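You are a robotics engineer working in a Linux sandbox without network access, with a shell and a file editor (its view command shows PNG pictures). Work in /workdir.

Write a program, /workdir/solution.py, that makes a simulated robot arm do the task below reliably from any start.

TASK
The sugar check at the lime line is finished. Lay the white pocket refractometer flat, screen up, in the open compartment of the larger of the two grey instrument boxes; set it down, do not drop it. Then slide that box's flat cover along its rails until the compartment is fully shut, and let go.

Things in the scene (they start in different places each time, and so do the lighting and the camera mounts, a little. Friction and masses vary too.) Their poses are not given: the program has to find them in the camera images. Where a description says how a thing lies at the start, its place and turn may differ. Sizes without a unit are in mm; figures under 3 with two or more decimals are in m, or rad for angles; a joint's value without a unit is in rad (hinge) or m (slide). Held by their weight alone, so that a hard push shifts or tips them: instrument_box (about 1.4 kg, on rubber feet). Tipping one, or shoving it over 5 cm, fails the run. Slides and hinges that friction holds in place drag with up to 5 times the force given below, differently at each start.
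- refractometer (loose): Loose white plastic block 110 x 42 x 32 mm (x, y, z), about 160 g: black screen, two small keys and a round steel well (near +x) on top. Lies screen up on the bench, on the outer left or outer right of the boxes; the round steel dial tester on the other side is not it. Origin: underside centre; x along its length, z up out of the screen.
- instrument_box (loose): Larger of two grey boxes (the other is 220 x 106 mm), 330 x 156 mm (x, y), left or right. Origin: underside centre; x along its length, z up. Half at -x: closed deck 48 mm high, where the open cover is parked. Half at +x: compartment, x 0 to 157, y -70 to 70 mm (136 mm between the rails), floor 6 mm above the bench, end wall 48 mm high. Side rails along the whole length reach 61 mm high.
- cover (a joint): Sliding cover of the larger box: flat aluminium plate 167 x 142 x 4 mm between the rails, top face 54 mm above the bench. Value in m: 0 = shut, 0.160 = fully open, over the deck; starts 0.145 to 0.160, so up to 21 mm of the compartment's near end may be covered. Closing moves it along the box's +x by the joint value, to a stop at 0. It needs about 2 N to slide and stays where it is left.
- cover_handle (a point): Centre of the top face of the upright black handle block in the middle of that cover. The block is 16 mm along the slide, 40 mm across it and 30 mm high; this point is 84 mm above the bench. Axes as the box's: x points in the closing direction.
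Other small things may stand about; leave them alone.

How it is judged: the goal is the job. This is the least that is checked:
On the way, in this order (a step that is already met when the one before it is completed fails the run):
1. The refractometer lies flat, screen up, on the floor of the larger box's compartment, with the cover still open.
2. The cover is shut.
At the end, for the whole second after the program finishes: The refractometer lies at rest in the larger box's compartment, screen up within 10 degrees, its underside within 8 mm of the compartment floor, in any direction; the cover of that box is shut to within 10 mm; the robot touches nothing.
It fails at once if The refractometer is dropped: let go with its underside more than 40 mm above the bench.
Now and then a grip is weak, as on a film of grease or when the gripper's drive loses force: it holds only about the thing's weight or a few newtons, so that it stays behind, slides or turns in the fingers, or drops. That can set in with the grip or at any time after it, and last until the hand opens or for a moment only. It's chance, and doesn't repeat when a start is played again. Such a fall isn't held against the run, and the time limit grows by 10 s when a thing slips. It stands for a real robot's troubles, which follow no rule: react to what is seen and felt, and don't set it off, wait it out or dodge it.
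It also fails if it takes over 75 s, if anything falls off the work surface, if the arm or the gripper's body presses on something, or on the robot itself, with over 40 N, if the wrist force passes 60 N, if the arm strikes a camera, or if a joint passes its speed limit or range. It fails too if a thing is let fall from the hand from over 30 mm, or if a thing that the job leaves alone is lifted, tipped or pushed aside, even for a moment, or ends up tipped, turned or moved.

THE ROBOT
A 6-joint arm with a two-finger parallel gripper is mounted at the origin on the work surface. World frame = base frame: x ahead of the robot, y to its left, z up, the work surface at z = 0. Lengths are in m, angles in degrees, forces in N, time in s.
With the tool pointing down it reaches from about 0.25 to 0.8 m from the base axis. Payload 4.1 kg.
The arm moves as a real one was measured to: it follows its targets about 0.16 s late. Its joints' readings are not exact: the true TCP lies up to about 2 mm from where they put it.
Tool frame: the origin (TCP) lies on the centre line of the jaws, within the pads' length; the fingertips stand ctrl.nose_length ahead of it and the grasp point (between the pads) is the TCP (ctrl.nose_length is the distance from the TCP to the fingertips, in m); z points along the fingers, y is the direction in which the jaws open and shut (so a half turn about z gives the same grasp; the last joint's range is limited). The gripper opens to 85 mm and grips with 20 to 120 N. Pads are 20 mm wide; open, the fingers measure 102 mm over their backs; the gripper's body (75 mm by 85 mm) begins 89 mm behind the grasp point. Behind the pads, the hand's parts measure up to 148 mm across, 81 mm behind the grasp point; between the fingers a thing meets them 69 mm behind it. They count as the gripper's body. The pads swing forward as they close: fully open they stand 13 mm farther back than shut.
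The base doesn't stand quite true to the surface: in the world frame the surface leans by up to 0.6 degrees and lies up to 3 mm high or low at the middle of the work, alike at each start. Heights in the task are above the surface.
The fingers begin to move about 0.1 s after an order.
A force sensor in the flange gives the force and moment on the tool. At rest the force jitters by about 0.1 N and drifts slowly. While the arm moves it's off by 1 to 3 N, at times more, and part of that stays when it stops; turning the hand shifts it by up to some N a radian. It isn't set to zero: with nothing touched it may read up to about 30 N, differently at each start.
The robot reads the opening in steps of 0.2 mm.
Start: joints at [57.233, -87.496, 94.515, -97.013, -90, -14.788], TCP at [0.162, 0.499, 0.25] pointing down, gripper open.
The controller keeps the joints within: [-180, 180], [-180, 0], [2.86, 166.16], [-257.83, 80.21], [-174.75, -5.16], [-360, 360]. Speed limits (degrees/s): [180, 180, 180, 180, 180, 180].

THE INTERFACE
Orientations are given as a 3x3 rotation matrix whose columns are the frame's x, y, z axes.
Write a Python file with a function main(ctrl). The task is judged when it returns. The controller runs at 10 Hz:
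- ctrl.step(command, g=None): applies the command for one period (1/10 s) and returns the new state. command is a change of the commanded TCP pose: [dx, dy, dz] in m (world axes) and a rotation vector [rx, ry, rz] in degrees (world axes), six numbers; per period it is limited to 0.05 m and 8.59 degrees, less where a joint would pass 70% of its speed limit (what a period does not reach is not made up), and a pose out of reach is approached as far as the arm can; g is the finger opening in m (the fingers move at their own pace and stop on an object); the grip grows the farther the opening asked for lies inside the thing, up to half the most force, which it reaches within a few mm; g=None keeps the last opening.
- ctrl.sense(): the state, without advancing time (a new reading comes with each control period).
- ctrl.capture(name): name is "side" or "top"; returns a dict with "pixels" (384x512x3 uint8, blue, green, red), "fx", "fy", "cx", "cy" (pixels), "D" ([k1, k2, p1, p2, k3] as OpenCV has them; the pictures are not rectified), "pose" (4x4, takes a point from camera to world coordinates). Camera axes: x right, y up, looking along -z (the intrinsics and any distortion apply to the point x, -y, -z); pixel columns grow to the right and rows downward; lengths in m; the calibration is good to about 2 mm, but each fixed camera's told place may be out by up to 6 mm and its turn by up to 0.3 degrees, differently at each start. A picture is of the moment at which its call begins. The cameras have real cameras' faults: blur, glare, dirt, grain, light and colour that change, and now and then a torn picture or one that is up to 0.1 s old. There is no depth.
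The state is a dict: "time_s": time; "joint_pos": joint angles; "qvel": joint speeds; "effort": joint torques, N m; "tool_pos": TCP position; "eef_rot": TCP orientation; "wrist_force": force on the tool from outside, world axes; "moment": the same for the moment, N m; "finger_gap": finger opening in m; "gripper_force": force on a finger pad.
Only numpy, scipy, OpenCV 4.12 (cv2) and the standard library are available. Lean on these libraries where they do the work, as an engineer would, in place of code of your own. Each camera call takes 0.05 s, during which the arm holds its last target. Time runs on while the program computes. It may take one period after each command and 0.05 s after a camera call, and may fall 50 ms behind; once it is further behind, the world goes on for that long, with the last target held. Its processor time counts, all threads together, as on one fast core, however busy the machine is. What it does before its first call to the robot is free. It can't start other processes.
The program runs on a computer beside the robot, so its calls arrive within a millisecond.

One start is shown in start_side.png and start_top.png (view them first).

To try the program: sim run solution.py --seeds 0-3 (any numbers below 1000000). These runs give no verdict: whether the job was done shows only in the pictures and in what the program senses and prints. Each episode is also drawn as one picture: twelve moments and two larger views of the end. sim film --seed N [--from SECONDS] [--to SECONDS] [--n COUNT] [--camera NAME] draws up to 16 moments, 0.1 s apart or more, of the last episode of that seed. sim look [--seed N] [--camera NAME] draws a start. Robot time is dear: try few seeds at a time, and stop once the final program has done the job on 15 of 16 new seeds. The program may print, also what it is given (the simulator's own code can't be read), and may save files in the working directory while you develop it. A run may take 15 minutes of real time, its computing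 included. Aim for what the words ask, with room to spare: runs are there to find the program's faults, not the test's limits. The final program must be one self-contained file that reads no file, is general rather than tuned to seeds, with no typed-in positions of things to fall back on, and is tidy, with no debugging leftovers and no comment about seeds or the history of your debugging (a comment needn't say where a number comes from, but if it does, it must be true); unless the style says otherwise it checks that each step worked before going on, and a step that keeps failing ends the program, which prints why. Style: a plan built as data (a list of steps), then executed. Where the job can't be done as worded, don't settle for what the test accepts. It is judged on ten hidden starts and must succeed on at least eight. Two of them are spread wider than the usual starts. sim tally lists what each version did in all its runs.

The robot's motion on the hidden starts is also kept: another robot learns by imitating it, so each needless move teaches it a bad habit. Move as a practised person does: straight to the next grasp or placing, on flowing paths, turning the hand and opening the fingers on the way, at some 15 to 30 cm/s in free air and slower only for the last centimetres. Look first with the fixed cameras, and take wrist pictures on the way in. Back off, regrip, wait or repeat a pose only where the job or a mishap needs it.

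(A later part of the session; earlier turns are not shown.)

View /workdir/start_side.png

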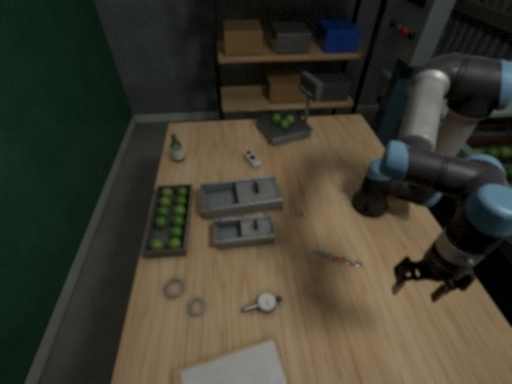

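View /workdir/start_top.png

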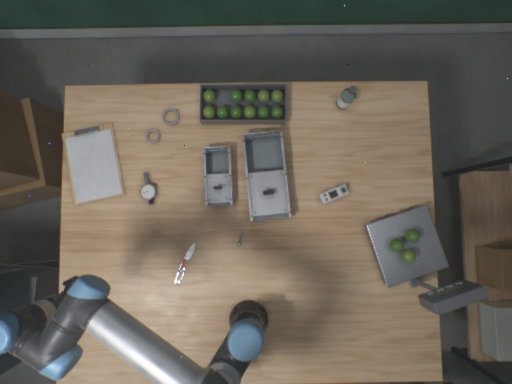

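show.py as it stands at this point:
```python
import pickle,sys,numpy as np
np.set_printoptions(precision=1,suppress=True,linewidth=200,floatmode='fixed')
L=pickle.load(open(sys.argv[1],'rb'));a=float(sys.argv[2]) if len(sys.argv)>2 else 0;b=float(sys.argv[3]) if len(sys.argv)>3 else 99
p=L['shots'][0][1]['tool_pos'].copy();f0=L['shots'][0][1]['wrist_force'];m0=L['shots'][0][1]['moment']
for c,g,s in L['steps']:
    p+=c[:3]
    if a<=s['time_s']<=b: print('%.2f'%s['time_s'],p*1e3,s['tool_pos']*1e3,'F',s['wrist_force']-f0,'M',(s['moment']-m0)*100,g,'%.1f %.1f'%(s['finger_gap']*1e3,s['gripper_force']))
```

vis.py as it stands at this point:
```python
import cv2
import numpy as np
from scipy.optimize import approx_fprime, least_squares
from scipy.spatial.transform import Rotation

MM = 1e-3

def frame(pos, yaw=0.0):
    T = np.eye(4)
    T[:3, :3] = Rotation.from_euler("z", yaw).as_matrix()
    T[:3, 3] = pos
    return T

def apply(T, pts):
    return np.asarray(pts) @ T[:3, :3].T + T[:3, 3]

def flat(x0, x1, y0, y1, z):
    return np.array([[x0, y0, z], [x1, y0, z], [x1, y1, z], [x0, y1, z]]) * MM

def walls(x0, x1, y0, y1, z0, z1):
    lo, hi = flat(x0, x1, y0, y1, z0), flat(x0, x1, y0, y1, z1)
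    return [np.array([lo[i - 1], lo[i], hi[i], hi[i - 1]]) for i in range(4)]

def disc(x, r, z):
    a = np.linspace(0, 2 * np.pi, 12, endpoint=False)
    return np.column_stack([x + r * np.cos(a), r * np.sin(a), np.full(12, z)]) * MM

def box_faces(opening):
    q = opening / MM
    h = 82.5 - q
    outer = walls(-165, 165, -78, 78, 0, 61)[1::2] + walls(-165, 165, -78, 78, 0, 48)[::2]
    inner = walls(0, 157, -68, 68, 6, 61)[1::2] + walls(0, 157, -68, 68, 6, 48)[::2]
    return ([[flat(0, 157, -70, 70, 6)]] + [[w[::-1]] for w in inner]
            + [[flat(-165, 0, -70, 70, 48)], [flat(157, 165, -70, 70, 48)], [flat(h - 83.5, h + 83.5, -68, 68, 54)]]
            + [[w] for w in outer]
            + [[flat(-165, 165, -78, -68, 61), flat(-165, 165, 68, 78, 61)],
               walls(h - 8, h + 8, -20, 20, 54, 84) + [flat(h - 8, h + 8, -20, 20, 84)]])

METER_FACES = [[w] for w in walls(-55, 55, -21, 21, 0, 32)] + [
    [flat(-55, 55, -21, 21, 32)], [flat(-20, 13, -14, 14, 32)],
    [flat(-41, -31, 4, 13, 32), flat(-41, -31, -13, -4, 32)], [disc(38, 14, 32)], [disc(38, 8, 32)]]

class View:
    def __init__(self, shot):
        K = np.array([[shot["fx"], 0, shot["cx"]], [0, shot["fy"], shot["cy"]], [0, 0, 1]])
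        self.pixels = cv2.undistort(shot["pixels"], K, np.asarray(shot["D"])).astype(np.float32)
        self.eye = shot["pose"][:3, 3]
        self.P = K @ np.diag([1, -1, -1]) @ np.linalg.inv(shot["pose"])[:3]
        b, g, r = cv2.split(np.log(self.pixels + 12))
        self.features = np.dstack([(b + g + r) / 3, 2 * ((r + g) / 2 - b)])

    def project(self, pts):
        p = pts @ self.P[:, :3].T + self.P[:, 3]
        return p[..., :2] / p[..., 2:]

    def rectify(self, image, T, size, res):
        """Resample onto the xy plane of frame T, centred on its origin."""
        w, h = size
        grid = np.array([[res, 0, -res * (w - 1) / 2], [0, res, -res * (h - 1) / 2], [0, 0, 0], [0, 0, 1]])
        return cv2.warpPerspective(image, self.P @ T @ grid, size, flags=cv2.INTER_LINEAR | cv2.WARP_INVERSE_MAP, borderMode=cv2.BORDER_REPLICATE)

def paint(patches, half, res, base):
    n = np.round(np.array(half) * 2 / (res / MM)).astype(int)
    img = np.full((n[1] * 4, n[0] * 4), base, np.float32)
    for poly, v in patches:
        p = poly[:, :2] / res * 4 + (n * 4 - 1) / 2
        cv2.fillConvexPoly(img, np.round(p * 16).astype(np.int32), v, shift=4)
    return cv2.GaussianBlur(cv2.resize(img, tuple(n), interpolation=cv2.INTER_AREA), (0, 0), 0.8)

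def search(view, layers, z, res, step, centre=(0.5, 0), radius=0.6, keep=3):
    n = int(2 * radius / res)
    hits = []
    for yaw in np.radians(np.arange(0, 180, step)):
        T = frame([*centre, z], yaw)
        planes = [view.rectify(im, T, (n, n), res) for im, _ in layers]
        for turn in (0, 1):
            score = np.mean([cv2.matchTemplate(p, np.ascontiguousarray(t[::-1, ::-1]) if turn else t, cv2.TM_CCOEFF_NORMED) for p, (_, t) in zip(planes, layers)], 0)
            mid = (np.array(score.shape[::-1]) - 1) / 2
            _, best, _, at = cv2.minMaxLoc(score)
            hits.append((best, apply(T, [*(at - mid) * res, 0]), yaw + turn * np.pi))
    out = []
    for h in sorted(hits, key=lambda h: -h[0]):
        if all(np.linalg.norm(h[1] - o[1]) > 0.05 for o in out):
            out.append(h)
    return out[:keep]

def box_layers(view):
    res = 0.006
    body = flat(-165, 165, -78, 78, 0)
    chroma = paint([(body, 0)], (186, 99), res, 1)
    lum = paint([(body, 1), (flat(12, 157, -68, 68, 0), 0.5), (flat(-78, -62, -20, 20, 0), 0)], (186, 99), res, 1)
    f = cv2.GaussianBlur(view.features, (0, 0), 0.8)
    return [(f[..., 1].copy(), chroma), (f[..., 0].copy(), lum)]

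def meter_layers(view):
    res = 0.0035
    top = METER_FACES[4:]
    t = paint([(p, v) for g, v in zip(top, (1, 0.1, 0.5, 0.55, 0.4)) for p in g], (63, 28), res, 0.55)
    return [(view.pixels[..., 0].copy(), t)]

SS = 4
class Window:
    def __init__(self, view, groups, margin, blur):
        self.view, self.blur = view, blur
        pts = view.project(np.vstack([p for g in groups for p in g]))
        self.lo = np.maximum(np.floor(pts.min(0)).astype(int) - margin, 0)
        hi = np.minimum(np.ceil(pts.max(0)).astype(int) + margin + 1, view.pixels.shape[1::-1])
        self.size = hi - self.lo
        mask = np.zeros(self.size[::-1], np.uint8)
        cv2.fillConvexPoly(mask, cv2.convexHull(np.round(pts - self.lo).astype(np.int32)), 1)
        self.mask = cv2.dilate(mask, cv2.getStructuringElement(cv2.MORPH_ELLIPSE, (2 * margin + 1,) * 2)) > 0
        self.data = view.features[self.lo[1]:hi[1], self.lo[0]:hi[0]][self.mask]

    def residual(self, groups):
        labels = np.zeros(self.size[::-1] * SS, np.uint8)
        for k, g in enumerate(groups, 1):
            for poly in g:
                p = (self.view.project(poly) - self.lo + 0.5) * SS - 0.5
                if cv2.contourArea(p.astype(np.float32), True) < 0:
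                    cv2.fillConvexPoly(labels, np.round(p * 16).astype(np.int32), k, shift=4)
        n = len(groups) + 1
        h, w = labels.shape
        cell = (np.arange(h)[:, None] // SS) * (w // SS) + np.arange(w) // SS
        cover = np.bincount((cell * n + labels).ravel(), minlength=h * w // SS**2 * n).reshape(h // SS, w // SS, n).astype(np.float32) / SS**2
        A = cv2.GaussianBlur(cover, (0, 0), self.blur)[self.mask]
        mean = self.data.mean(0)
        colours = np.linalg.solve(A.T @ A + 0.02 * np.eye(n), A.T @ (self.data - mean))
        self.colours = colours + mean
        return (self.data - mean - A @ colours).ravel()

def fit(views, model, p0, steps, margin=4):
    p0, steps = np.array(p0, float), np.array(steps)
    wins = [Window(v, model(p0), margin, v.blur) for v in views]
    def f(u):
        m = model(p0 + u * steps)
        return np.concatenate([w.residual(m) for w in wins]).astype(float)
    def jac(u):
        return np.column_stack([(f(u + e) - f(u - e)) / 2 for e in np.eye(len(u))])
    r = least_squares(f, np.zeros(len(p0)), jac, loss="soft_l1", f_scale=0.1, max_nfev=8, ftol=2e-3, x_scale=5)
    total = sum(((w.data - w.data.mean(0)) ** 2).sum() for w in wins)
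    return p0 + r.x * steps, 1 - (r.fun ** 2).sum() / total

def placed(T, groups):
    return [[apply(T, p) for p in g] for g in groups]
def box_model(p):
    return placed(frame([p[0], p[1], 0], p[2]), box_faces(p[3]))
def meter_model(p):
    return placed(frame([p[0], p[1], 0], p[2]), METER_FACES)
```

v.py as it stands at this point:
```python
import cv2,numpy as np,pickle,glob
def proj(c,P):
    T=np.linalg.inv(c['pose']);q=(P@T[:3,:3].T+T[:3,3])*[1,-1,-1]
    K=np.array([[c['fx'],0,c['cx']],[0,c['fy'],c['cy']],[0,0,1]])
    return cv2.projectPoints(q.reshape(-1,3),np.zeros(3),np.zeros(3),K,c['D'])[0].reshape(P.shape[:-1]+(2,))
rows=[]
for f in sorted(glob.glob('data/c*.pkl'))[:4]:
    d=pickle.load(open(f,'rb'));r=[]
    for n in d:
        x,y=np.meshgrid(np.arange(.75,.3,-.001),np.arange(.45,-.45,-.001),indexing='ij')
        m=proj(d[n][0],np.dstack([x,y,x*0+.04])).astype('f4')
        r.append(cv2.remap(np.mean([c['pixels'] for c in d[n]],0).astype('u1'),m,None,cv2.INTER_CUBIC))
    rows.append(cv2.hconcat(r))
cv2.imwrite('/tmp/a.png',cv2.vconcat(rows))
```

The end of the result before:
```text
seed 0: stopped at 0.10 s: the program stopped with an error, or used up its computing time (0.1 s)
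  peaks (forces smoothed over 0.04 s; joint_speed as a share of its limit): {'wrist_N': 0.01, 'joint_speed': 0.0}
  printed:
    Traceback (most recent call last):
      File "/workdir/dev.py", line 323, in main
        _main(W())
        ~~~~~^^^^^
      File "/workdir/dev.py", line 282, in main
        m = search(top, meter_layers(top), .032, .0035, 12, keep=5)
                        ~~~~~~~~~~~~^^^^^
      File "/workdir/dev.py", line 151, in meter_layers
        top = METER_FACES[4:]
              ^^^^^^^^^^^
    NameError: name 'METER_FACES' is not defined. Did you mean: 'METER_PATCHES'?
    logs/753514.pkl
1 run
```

```bash
cd /workdir; sed -i 's/METER_FACES\[4:\]/METER_TOP/' proto.py; cat proto.py wrap.txt > dev.py; sim run dev.py --seeds 0 | tee /tmp/o; python3 show.py $(grep -o 'logs/.*pkl' /tmp/o)
```

```text
seed 0: ran (14.31 s, 0.31 s of it while the program computed)
  peaks (forces smoothed over 0.04 s; joint_speed as a share of its limit): {'wrist_N': 16.8, 'joint_speed': 0.43}
  printed:
    [0.60803394 0.12460603 6.10322275 0.15843218] [0.60122788 0.29419686 5.95797497] [0.00015369 0.00078687]
    logs/753514.pkl
seed 0 drawn, picture: /workdir/pics/film_12_0.png
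1 run
0.51 [165.1 497.9 249.4] [162.3 499.2 250.1] F [-0.4  0.3 -0.2] M [ 1.7  3.0 -0.0] 0.07 85.5 0.0
0.61 [174.1 493.7 247.0] [164.6 498.2 249.5] F [-1.0  0.6  0.1] M [ 4.4  7.6 -1.0] 0.07 72.0 0.0
0.71 [189.2 486.7 243.0] [171.2 495.2 247.7] F [-2.3  0.3  0.3] M [ 6.1 11.8 -0.8] 0.07 70.0 0.0
0.81 [210.3 476.9 237.4] [183.4 489.7 244.6] F [-2.4  0.3  0.1] M [ 7.0 12.3 -0.9] 0.07 70.0 0.0
0.91 [234.7 465.6 231.0] [201.2 481.6 239.9] F [-1.8  0.0 -0.7] M [ 7.3 10.3 -0.5] 0.07 70.0 0.0
1.01 [259.1 454.2 224.5] [223.2 471.6 234.1] F [-1.1  0.9 -0.4] M [ 7.0  5.3 -0.3] 0.07 70.0 0.0
1.11 [283.5 442.9 218.1] [246.8 460.7 227.9] F [-1.7  0.9 -0.3] M [ 8.6  3.8 -0.3] 0.07 70.0 0.0
1.21 [307.9 431.5 211.6] [271.0 449.5 221.5] F [-1.4  1.3 -0.4] M [9.0 3.6 0.3] 0.07 70.0 0.0
1.31 [332.3 420.2 205.2] [295.3 438.2 215.1] F [-4.2  0.8 -0.5] M [12.4  5.2  0.7] 0.07 70.0 0.0
1.41 [356.7 408.8 198.7] [319.6 426.9 208.6] F [-3.1  1.1 -0.6] M [14.5  6.6  0.9] 0.07 70.0 0.0
1.51 [381.1 397.5 192.3] [344.0 415.5 202.2] F [-2.6  0.3 -0.5] M [14.6  7.7  1.4] 0.07 70.0 0.0
1.61 [405.5 386.1 185.8] [368.4 404.2 195.7] F [-3.7  1.0  0.6] M [16.2  8.1  2.9] 0.07 70.0 0.0
1.71 [429.9 374.8 179.4] [392.8 392.8 189.3] F [-3.4 -0.2 -0.2] M [16.8 10.9  2.8] 0.07 70.0 0.0
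1.81 [454.3 363.4 172.9] [417.2 381.5 182.9] F [-4.7 -0.2 -0.7] M [18.4 11.7  4.1] 0.07 70.0 0.0
1.91 [478.7 352.1 166.5] [441.6 370.1 176.5] F [-4.2 -1.5  0.1] M [20.3 12.7  5.1] 0.07 70.0 0.0
2.01 [503.1 340.7 160.0] [466.0 358.7 170.1] F [-4.5 -1.8  0.1] M [21.4 16.4  5.6] 0.07 70.0 0.0
2.11 [527.5 329.4 153.6] [490.4 347.4 163.7] F [-5.2 -1.4  0.1] M [23.2 16.6  6.6] 0.07 70.0 0.0
2.21 [551.9 318.0 147.1] [514.8 336.0 157.2] F [-7.2 -2.1  0.1] M [23.0 20.3  7.2] 0.07 70.0 0.0
2.31 [574.4 307.6 138.8] [539.1 324.7 150.7] F [-5.4 -1.6  1.2] M [21.3 18.2  8.8] 0.07 70.0 0.0
2.41 [588.5 301.0 126.9] [561.7 314.1 142.8] F [-4.3 -3.1  0.1] M [18.2 13.6  9.8] 0.07 70.0 0.0
2.51 [596.0 297.5 114.4] [579.0 305.8 132.5] F [-5.7 -4.2 -0.4] M [16.4 13.2 11.1] None 70.0 0.0
2.61 [600.1 295.6 100.3] [590.2 300.4 120.6] F [-5.1 -3.9  0.1] M [18.5 16.8 11.5] None 70.0 0.0
2.71 [601.4 295.0  85.6] [596.7 297.3 107.2] F [-5.4 -3.3 -0.3] M [19.7 20.0 11.5] None 70.0 0.0
2.81 [601.4 295.0  70.8] [599.9 295.8  93.1] F [-5.1 -3.7  0.1] M [20.7 22.0 11.2] None 70.0 0.0
2.91 [601.4 295.0  56.0] [601.1 295.2  78.4] F [-4.9 -4.1  0.2] M [21.3 23.4 12.2] None 70.0 0.0
3.01 [601.4 295.0  45.3] [601.4 295.1  64.0] F [-6.3 -4.4  0.1] M [22.7 25.5 11.6] None 70.0 0.0
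3.11 [601.4 295.0  39.2] [601.4 295.0  52.0] F [-4.8 -2.8 -0.2] M [22.2 24.3 12.1] None 70.0 0.0
3.21 [601.4 295.0  33.3] [601.4 295.0  43.4] F [-5.7 -3.9 -0.1] M [21.9 25.0 11.9] None 70.0 0.0
3.31 [601.4 295.0  27.4] [601.4 295.0  36.7] F [-5.2 -3.9 -0.1] M [22.6 24.6 11.8] None 70.0 0.0
3.41 [601.4 295.0  24.0] [601.4 295.0  30.8] F [-6.2 -3.8  0.2] M [22.4 26.1 11.2] None 70.0 0.0
3.51 [601.4 295.0  24.0] [601.3 295.0  26.5] F [-5.5 -3.2 -0.4] M [22.8 26.0 11.3] None 70.0 0.0
3.61 [601.4 295.0  24.0] [601.3 294.9  24.7] F [-5.8 -3.3 -0.3] M [22.6 26.1 10.9] 0.034 70.0 0.0
3.71 [601.4 295.0  24.0] [601.4 295.0  24.2] F [-5.6 -3.6 -0.3] M [22.5 25.7 11.5] 0.034 56.6 0.0
3.81 [601.4 295.0  24.0] [601.4 294.9  24.1] F [-6.7 -4.4  6.4] M [50.6 34.7 13.3] 0.034 41.7 5.1
3.91 [601.4 295.0  24.0] [601.7 295.1  24.7] F [-6.8 -3.6  6.5] M [13.5 68.0 12.7] 0.034 39.0 61.3
4.01 [601.4 295.0  24.0] [601.7 295.1  24.6] F [-6.9 -3.6  6.6] M [12.6 69.8 12.1] 0.034 39.0 61.3
4.11 [601.4 295.0  24.0] [601.7 295.1  24.6] F [-7.0 -3.7  6.7] M [12.5 69.2 11.6] 0.034 39.0 61.3
4.21 [601.4 295.0  24.0] [601.7 295.1  24.6] F [-7.1 -3.9  6.7] M [12.7 70.3 11.9] 0.034 39.0 61.3
4.31 [601.4 295.0  27.3] [601.6 295.1  24.7] F [-5.1 -3.5 -0.9] M [28.1 17.3 10.8] None 39.0 60.7
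4.41 [601.4 295.0  37.1] [601.2 294.9  26.5] F [-5.9 -3.1 -2.4] M [22.9 26.4 11.2] None 39.0 60.6
4.51 [601.4 295.0  53.5] [601.1 294.9  33.5] F [-5.3 -3.7 -2.9] M [21.9 24.9 11.2] None 39.0 60.6
4.61 [601.4 295.0  76.4] [601.2 294.9  46.6] F [-5.6 -3.2 -2.7] M [23.8 26.2 11.5] None 39.0 60.6
4.71 [601.7 294.4 103.4] [601.5 295.0  65.9] F [-5.8 -4.2 -2.0] M [24.2 24.9 12.2] None 39.0 60.6
4.81 [607.0 283.3 126.7] [602.4 293.9  89.8] F [-6.2 -3.4 -2.0] M [38.3 31.8 11.1] None 39.0 60.6
4.91 [618.0 260.3 134.2] [606.2 286.5 112.7] F [-5.4 -2.2 -0.2] M [46.3 34.8 11.3] None 39.0 60.6
5.01 [629.6 235.8 134.4] [614.2 269.9 126.7] F [-5.2 -3.1 -0.2] M [35.5 31.4 11.6] None 39.0 60.6
5.11 [641.2 211.4 134.5] [624.5 248.0 132.1] F [-6.9 -3.3 -1.8] M [27.8 28.6 12.1] None 39.0 60.6
5.21 [652.9 186.9 134.6] [635.6 224.2 133.7] F [-5.5 -4.3 -1.9] M [25.0 28.1 11.8] None 39.0 60.6
5.31 [664.5 162.5 134.8] [647.2 200.0 134.3] F [-5.2 -4.4 -2.5] M [24.6 27.4 12.6] None 39.0 60.6
5.41 [675.6 139.2 134.4] [658.7 175.8 134.5] F [-6.4 -2.8 -2.3] M [22.3 27.0 12.1] None 39.0 60.6
5.51 [683.5 122.7 127.8] [669.8 152.5 133.9] F [-5.9 -5.1 -0.3] M [14.9 22.7 13.1] None 39.0 60.6
5.61 [687.4 114.3 116.4] [678.7 133.5 129.6] F [-5.2 -4.3 -0.1] M [ 8.7 21.4 13.2] None 39.0 60.6
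5.71 [689.0 111.0 102.5] [684.5 121.0 120.9] F [-4.7 -5.6  0.0] M [ 9.7 21.6 14.0] None 39.0 60.6
5.81 [689.2 110.7  88.0] [687.5 114.5 108.8] F [-5.0 -4.4 -0.6] M [15.1 24.2 13.3] None 39.0 60.6
5.91 [689.2 110.7  73.5] [688.7 111.8  95.1] F [-5.2 -4.8 -0.5] M [17.6 27.1 13.7] None 39.0 60.6
6.01 [689.2 110.7  59.0] [689.1 111.0  80.8] F [-5.4 -3.6 -0.6] M [21.8 27.5 13.6] None 39.0 60.6
6.11 [689.2 110.7  47.2] [689.2 110.8  66.5] F [-5.5 -4.1 -0.8] M [22.4 28.3 12.9] None 39.0 60.6
6.21 [689.2 110.7  42.0] [689.1 110.7  54.2] F [-5.9 -4.7 -1.5] M [20.9 27.9 14.1] None 39.0 60.6
6.31 [689.2 110.7  40.0] [689.0 110.7  46.1] F [-6.2 -4.4 -1.6] M [22.5 29.0 13.1] None 39.0 60.6
6.41 [689.2 110.7  38.0] [689.0 110.7  41.8] F [-5.5 -4.2 -1.1] M [21.3 28.2 13.2] None 39.0 60.6
6.51 [689.2 110.7  36.0] [689.0 110.7  39.1] F [-6.3 -4.5 -0.9] M [21.8 28.2 13.4] None 39.0 60.6
6.61 [689.2 110.7  34.0] [689.0 110.6  37.0] F [-5.6 -4.1 -1.1] M [21.6 28.4 13.6] None 39.0 60.6
6.71 [689.2 110.7  32.0] [689.1 110.7  34.9] F [-5.5 -3.9 -0.9] M [22.4 27.9 13.6] None 39.0 60.6
6.81 [689.2 110.7  30.0] [689.0 110.7  32.9] F [-5.6 -4.5 -1.0] M [22.5 28.7 13.1] None 39.0 60.6
6.91 [689.2 110.7  28.0] [689.1 110.7  31.0] F [-9.3 -3.9 10.4] M [ 35.0 114.0  15.0] None 39.0 61.7
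7.01 [689.1 110.7  31.0] [689.8 110.7  30.9] F [-10.5  -4.3  17.2] M [ 33.6 168.8  13.3] None 39.0 62.3
7.11 [689.1 110.7  31.0] [689.7 110.7  31.1] F [-4.8 -3.7  3.9] M [36.4 -3.8 11.7] None 39.0 61.1
7.21 [689.1 110.7  31.0] [689.4 110.7  31.2] F [-5.1 -4.0  2.0] M [30.2  6.5 11.6] None 39.0 60.9
7.31 [689.1 110.7  31.0] [689.4 110.7  31.2] F [-4.8 -4.0  1.4] M [28.6  7.4 12.4] None 39.0 60.8
7.41 [689.1 110.7  31.0] [689.3 110.7  31.2] F [-5.2 -4.2  1.4] M [28.0  8.6 12.2] 0.06 39.0 60.8
7.51 [689.1 110.7  31.0] [689.1 110.7  31.0] F [-5.6 -4.0 -0.0] M [21.9 27.7 14.1] 0.06 52.5 0.0
7.61 [689.1 110.7  31.0] [689.1 110.6  31.0] F [-5.4 -4.1  0.1] M [22.2 28.0 13.7] 0.06 60.0 0.0
7.71 [689.1 110.7  31.0] [689.1 110.7  31.0] F [-5.5 -4.2  0.1] M [22.5 28.2 14.1] 0.06 60.0 0.0
7.81 [689.1 110.7  34.5] [689.1 110.7  31.3] F [-5.3 -4.2 -0.5] M [22.8 27.7 13.6] None 60.0 0.0
7.91 [689.1 110.7  44.9] [689.0 110.7  33.8] F [-5.5 -3.7 -0.7] M [22.9 27.3 13.9] None 60.0 0.0
8.01 [689.2 110.7  62.3] [688.9 110.7  41.2] F [-5.9 -4.5 -1.5] M [22.3 28.3 13.1] None 60.0 0.0
8.11 [689.2 110.7  86.6] [689.1 110.7  55.1] F [-5.6 -4.3 -1.1] M [23.7 27.3 13.5] None 60.0 0.0
8.21 [684.1 111.6 113.7] [688.8 110.8  75.5] F [-6.4 -3.6 -0.4] M [21.1 22.8 13.1] None 60.0 0.0
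8.31 [662.1 115.6 128.9] [684.8 111.4  99.3] F [-4.1 -5.0  0.3] M [18.8  7.2 13.8] 0.008 60.0 0.0
8.41 [634.7 120.6 130.0] [670.3 114.1 118.1] F [-4.2 -4.8  1.4] M [19.6 11.5 14.2] 0.008 46.6 0.0
8.51 [607.3 125.6 130.0] [647.7 118.3 126.7] F [-5.0 -2.9  0.3] M [21.9 21.0 13.4] 0.008 31.6 0.0
8.61 [579.9 130.6 130.0] [621.5 123.2 129.5] F [-5.1 -5.4 -1.0] M [21.6 25.9 14.1] 0.008 16.6 0.0
8.71 [552.4 135.6 130.0] [594.4 128.2 130.3] F [-4.9 -5.4  0.9] M [22.4 25.8 14.2] 0.008 8.1 0.0
8.81 [526.9 140.2 130.0] [567.2 133.1 130.6] F [-4.9 -4.1 -0.7] M [22.8 29.1 13.4] 0.008 8.1 0.0
8.91 [509.2 143.4 124.8] [541.6 137.8 130.1] F [-5.9 -5.0  0.7] M [23.0 35.2 14.3] 0.008 8.1 0.0
9.01 [502.5 144.6 111.8] [521.4 141.5 126.4] F [-6.3 -4.2  1.5] M [24.8 43.9 13.6] None 8.1 0.0
9.11 [502.0 144.7  96.9] [509.5 143.6 117.0] F [-6.8 -4.4  0.7] M [24.1 40.5 14.1] None 8.1 0.0
9.21 [502.0 144.7  86.5] [504.5 144.4 104.4] F [-6.5 -5.0 -0.5] M [23.3 33.9 13.9] None 8.1 0.0
9.31 [502.0 144.7  83.0] [502.7 144.6  93.1] F [-5.7 -4.8 -0.6] M [22.0 30.0 14.1] None 8.1 0.0
9.51 [505.0 144.2  83.0] [502.3 144.6  84.0] F [-5.8 -4.2 -0.2] M [21.8 31.2 13.0] None 8.1 0.0
9.61 [510.6 143.2  83.0] [504.2 144.3  83.3] F [-5.6 -4.5  0.6] M [21.6 33.6 13.3] None 8.1 0.0
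9.71 [516.2 142.1  83.0] [508.3 143.6  83.1] F [-6.2 -4.3 -0.4] M [21.7 31.7 13.6] None 8.1 0.0
9.81 [521.8 141.1  83.0] [513.4 142.6  83.1] F [-6.1 -4.5  0.0] M [22.1 29.9 13.1] None 8.1 0.0
9.91 [530.7 139.5  83.0] [518.8 141.7  83.0] F [-13.3  -3.7   5.0] M [ 30.0 230.8  10.8] None 8.1 3.3
10.01 [544.3 137.0  83.0] [526.6 140.3  83.0] F [-14.0  -3.4   3.3] M [ 30.0 241.4  10.5] None 8.1 3.4
10.11 [558.3 134.5  83.0] [537.7 138.3  83.0] F [-13.1  -3.7   3.3] M [ 36.3 240.2  11.2] None 8.1 3.5
10.21 [572.2 131.9  83.0] [550.7 136.0  83.0] F [-13.8  -3.0   2.4] M [ 43.7 237.9  11.6] None 8.1 3.5
10.31 [586.2 129.4  83.0] [564.4 133.5  82.9] F [-13.0  -3.7   2.4] M [ 53.4 235.5  11.6] None 8.1 3.5
10.41 [600.1 126.9  83.0] [578.2 131.0  82.9] F [-13.6  -2.4   2.3] M [ 62.2 233.4  12.8] None 8.1 3.5
10.51 [614.0 124.3  83.0] [592.1 128.5  82.8] F [-12.8  -3.0   2.0] M [ 69.5 233.7  11.7] None 8.1 3.5
10.61 [628.0 121.8  83.0] [606.1 126.0  82.9] F [-12.5  -3.1   1.2] M [ 76.4 231.5  12.8] None 8.1 3.5
10.71 [641.9 119.3  83.0] [619.9 123.5  82.8] F [-12.7  -2.7   1.6] M [ 82.9 231.3  13.0] None 8.1 3.5
10.81 [653.0 117.3  83.0] [633.7 121.0  82.8] F [-12.8  -2.6   1.0] M [ 91.9 223.2  13.3] None 8.1 3.4
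10.91 [657.9 116.4  83.0] [645.4 119.0  82.7] F [-10.7  -1.8   0.8] M [105.3 206.9  14.0] None 8.1 3.3
11.01 [659.9 116.0  83.0] [653.1 117.6  82.7] F [-11.4  -1.4   1.0] M [110.3 200.3  14.1] None 8.1 3.2
11.11 [661.8 115.6  83.0] [657.2 116.8  82.7] F [-12.0  -1.7   1.3] M [107.3 202.9  13.1] None 8.1 3.1
11.21 [663.8 115.3  83.0] [659.9 116.4  82.7] F [-12.1  -1.0   0.9] M [106.4 204.8  13.7] None 8.1 3.1
11.31 [665.8 114.9  83.0] [662.1 116.0  82.8] F [-12.3  -1.6   1.0] M [106.6 205.6  12.7] None 8.1 3.1
11.41 [667.7 114.6  83.0] [664.1 115.6  82.7] F [-11.8  -1.7   0.8] M [108.0 205.1  12.9] None 8.1 3.1
11.51 [669.7 114.2  83.0] [666.0 115.3  82.7] F [-11.8  -1.3   0.5] M [108.1 204.9  13.8] None 8.1 3.1
11.61 [671.7 113.9  83.0] [667.7 114.9  82.7] F [-18.0  -1.6   4.5] M [ 99.6 373.6  12.0] None 8.1 5.9
11.71 [667.7 114.9  82.7] [669.2 114.7  82.7] F [-16.4  -1.9   4.8] M [ 88.3 343.9  11.0] None 8.1 5.6
11.81 [667.7 114.9  82.7] [668.8 114.8  82.8] F [-5.8 -4.2 -0.1] M [21.0 27.9 12.8] None 8.1 0.0
11.91 [667.7 114.9  82.7] [668.1 114.9  82.8] F [-5.6 -4.3  0.1] M [23.1 28.7 14.1] None 8.1 0.0
12.01 [667.7 114.9  82.7] [667.8 114.9  82.7] F [-5.4 -4.4 -0.5] M [23.6 28.3 13.4] None 8.1 0.0
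12.11 [664.6 115.5  82.8] [667.4 115.0  82.7] F [-5.0 -4.3 -0.1] M [21.7 24.3 13.9] None 8.1 0.0
12.21 [656.4 117.0  86.7] [665.1 115.4  83.0] F [-4.9 -4.6 -0.2] M [21.1 19.5 14.1] None 8.1 0.0
12.31 [652.2 117.8 101.7] [659.7 116.3  86.0] F [-5.3 -4.2 -1.3] M [22.9 27.9 14.4] None 8.1 0.0
12.41 [647.9 118.5 123.3] [654.7 117.3  96.4] F [-6.2 -3.6 -2.0] M [23.6 29.1 13.4] None 8.1 0.0
12.51 [643.7 119.3 144.9] [650.3 118.1 113.6] F [-5.8 -2.9 -1.4] M [23.1 26.3 13.7] None 8.1 0.0
12.61 [640.6 119.9 160.4] [646.4 118.9 133.6] F [-5.9 -3.3 -0.0] M [22.8 28.2 14.2] None 8.1 0.0
12.71 [638.8 120.2 169.6] [643.0 119.5 150.8] F [-5.7 -4.8  0.5] M [23.1 29.6 14.1] None 8.1 0.0
12.81 [638.2 120.3 172.7] [640.5 120.0 163.0] F [-5.5 -3.6  0.2] M [23.3 29.3 13.7] None 8.1 0.0
12.91 [638.2 120.3 172.7] [639.1 120.2 169.5] F [-5.6 -4.5 -0.2] M [21.5 28.9 13.6] None 8.1 0.0
```

View /workdir/pics/film_12_0.png

```bash
cd /workdir; cat > shots.py <<'E'
import pickle,sys,cv2,numpy as np
L=pickle.load(open(sys.argv[1],'rb'))
c=[]
for n,s,p in L['shots']:
    im=cv2.resize(p['pixels'][70:330,90:430],None,fx=2,fy=2,interpolation=cv2.INTER_CUBIC); cv2.putText(im,'%.1f'%s['time_s'],(5,25),0,.8,(0,255,255),2); c.append(im)
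k=2 if len(c)<=6 else 3
c+=[c[0]*0]*(-len(c)%k)
cv2.imwrite('/tmp/a.png',cv2.vconcat([cv2.hconcat(c[i:i+k]) for i in range(0,len(c),k)]))
E
python3 shots.py logs/753514.pkl
```

View /tmp/a.png

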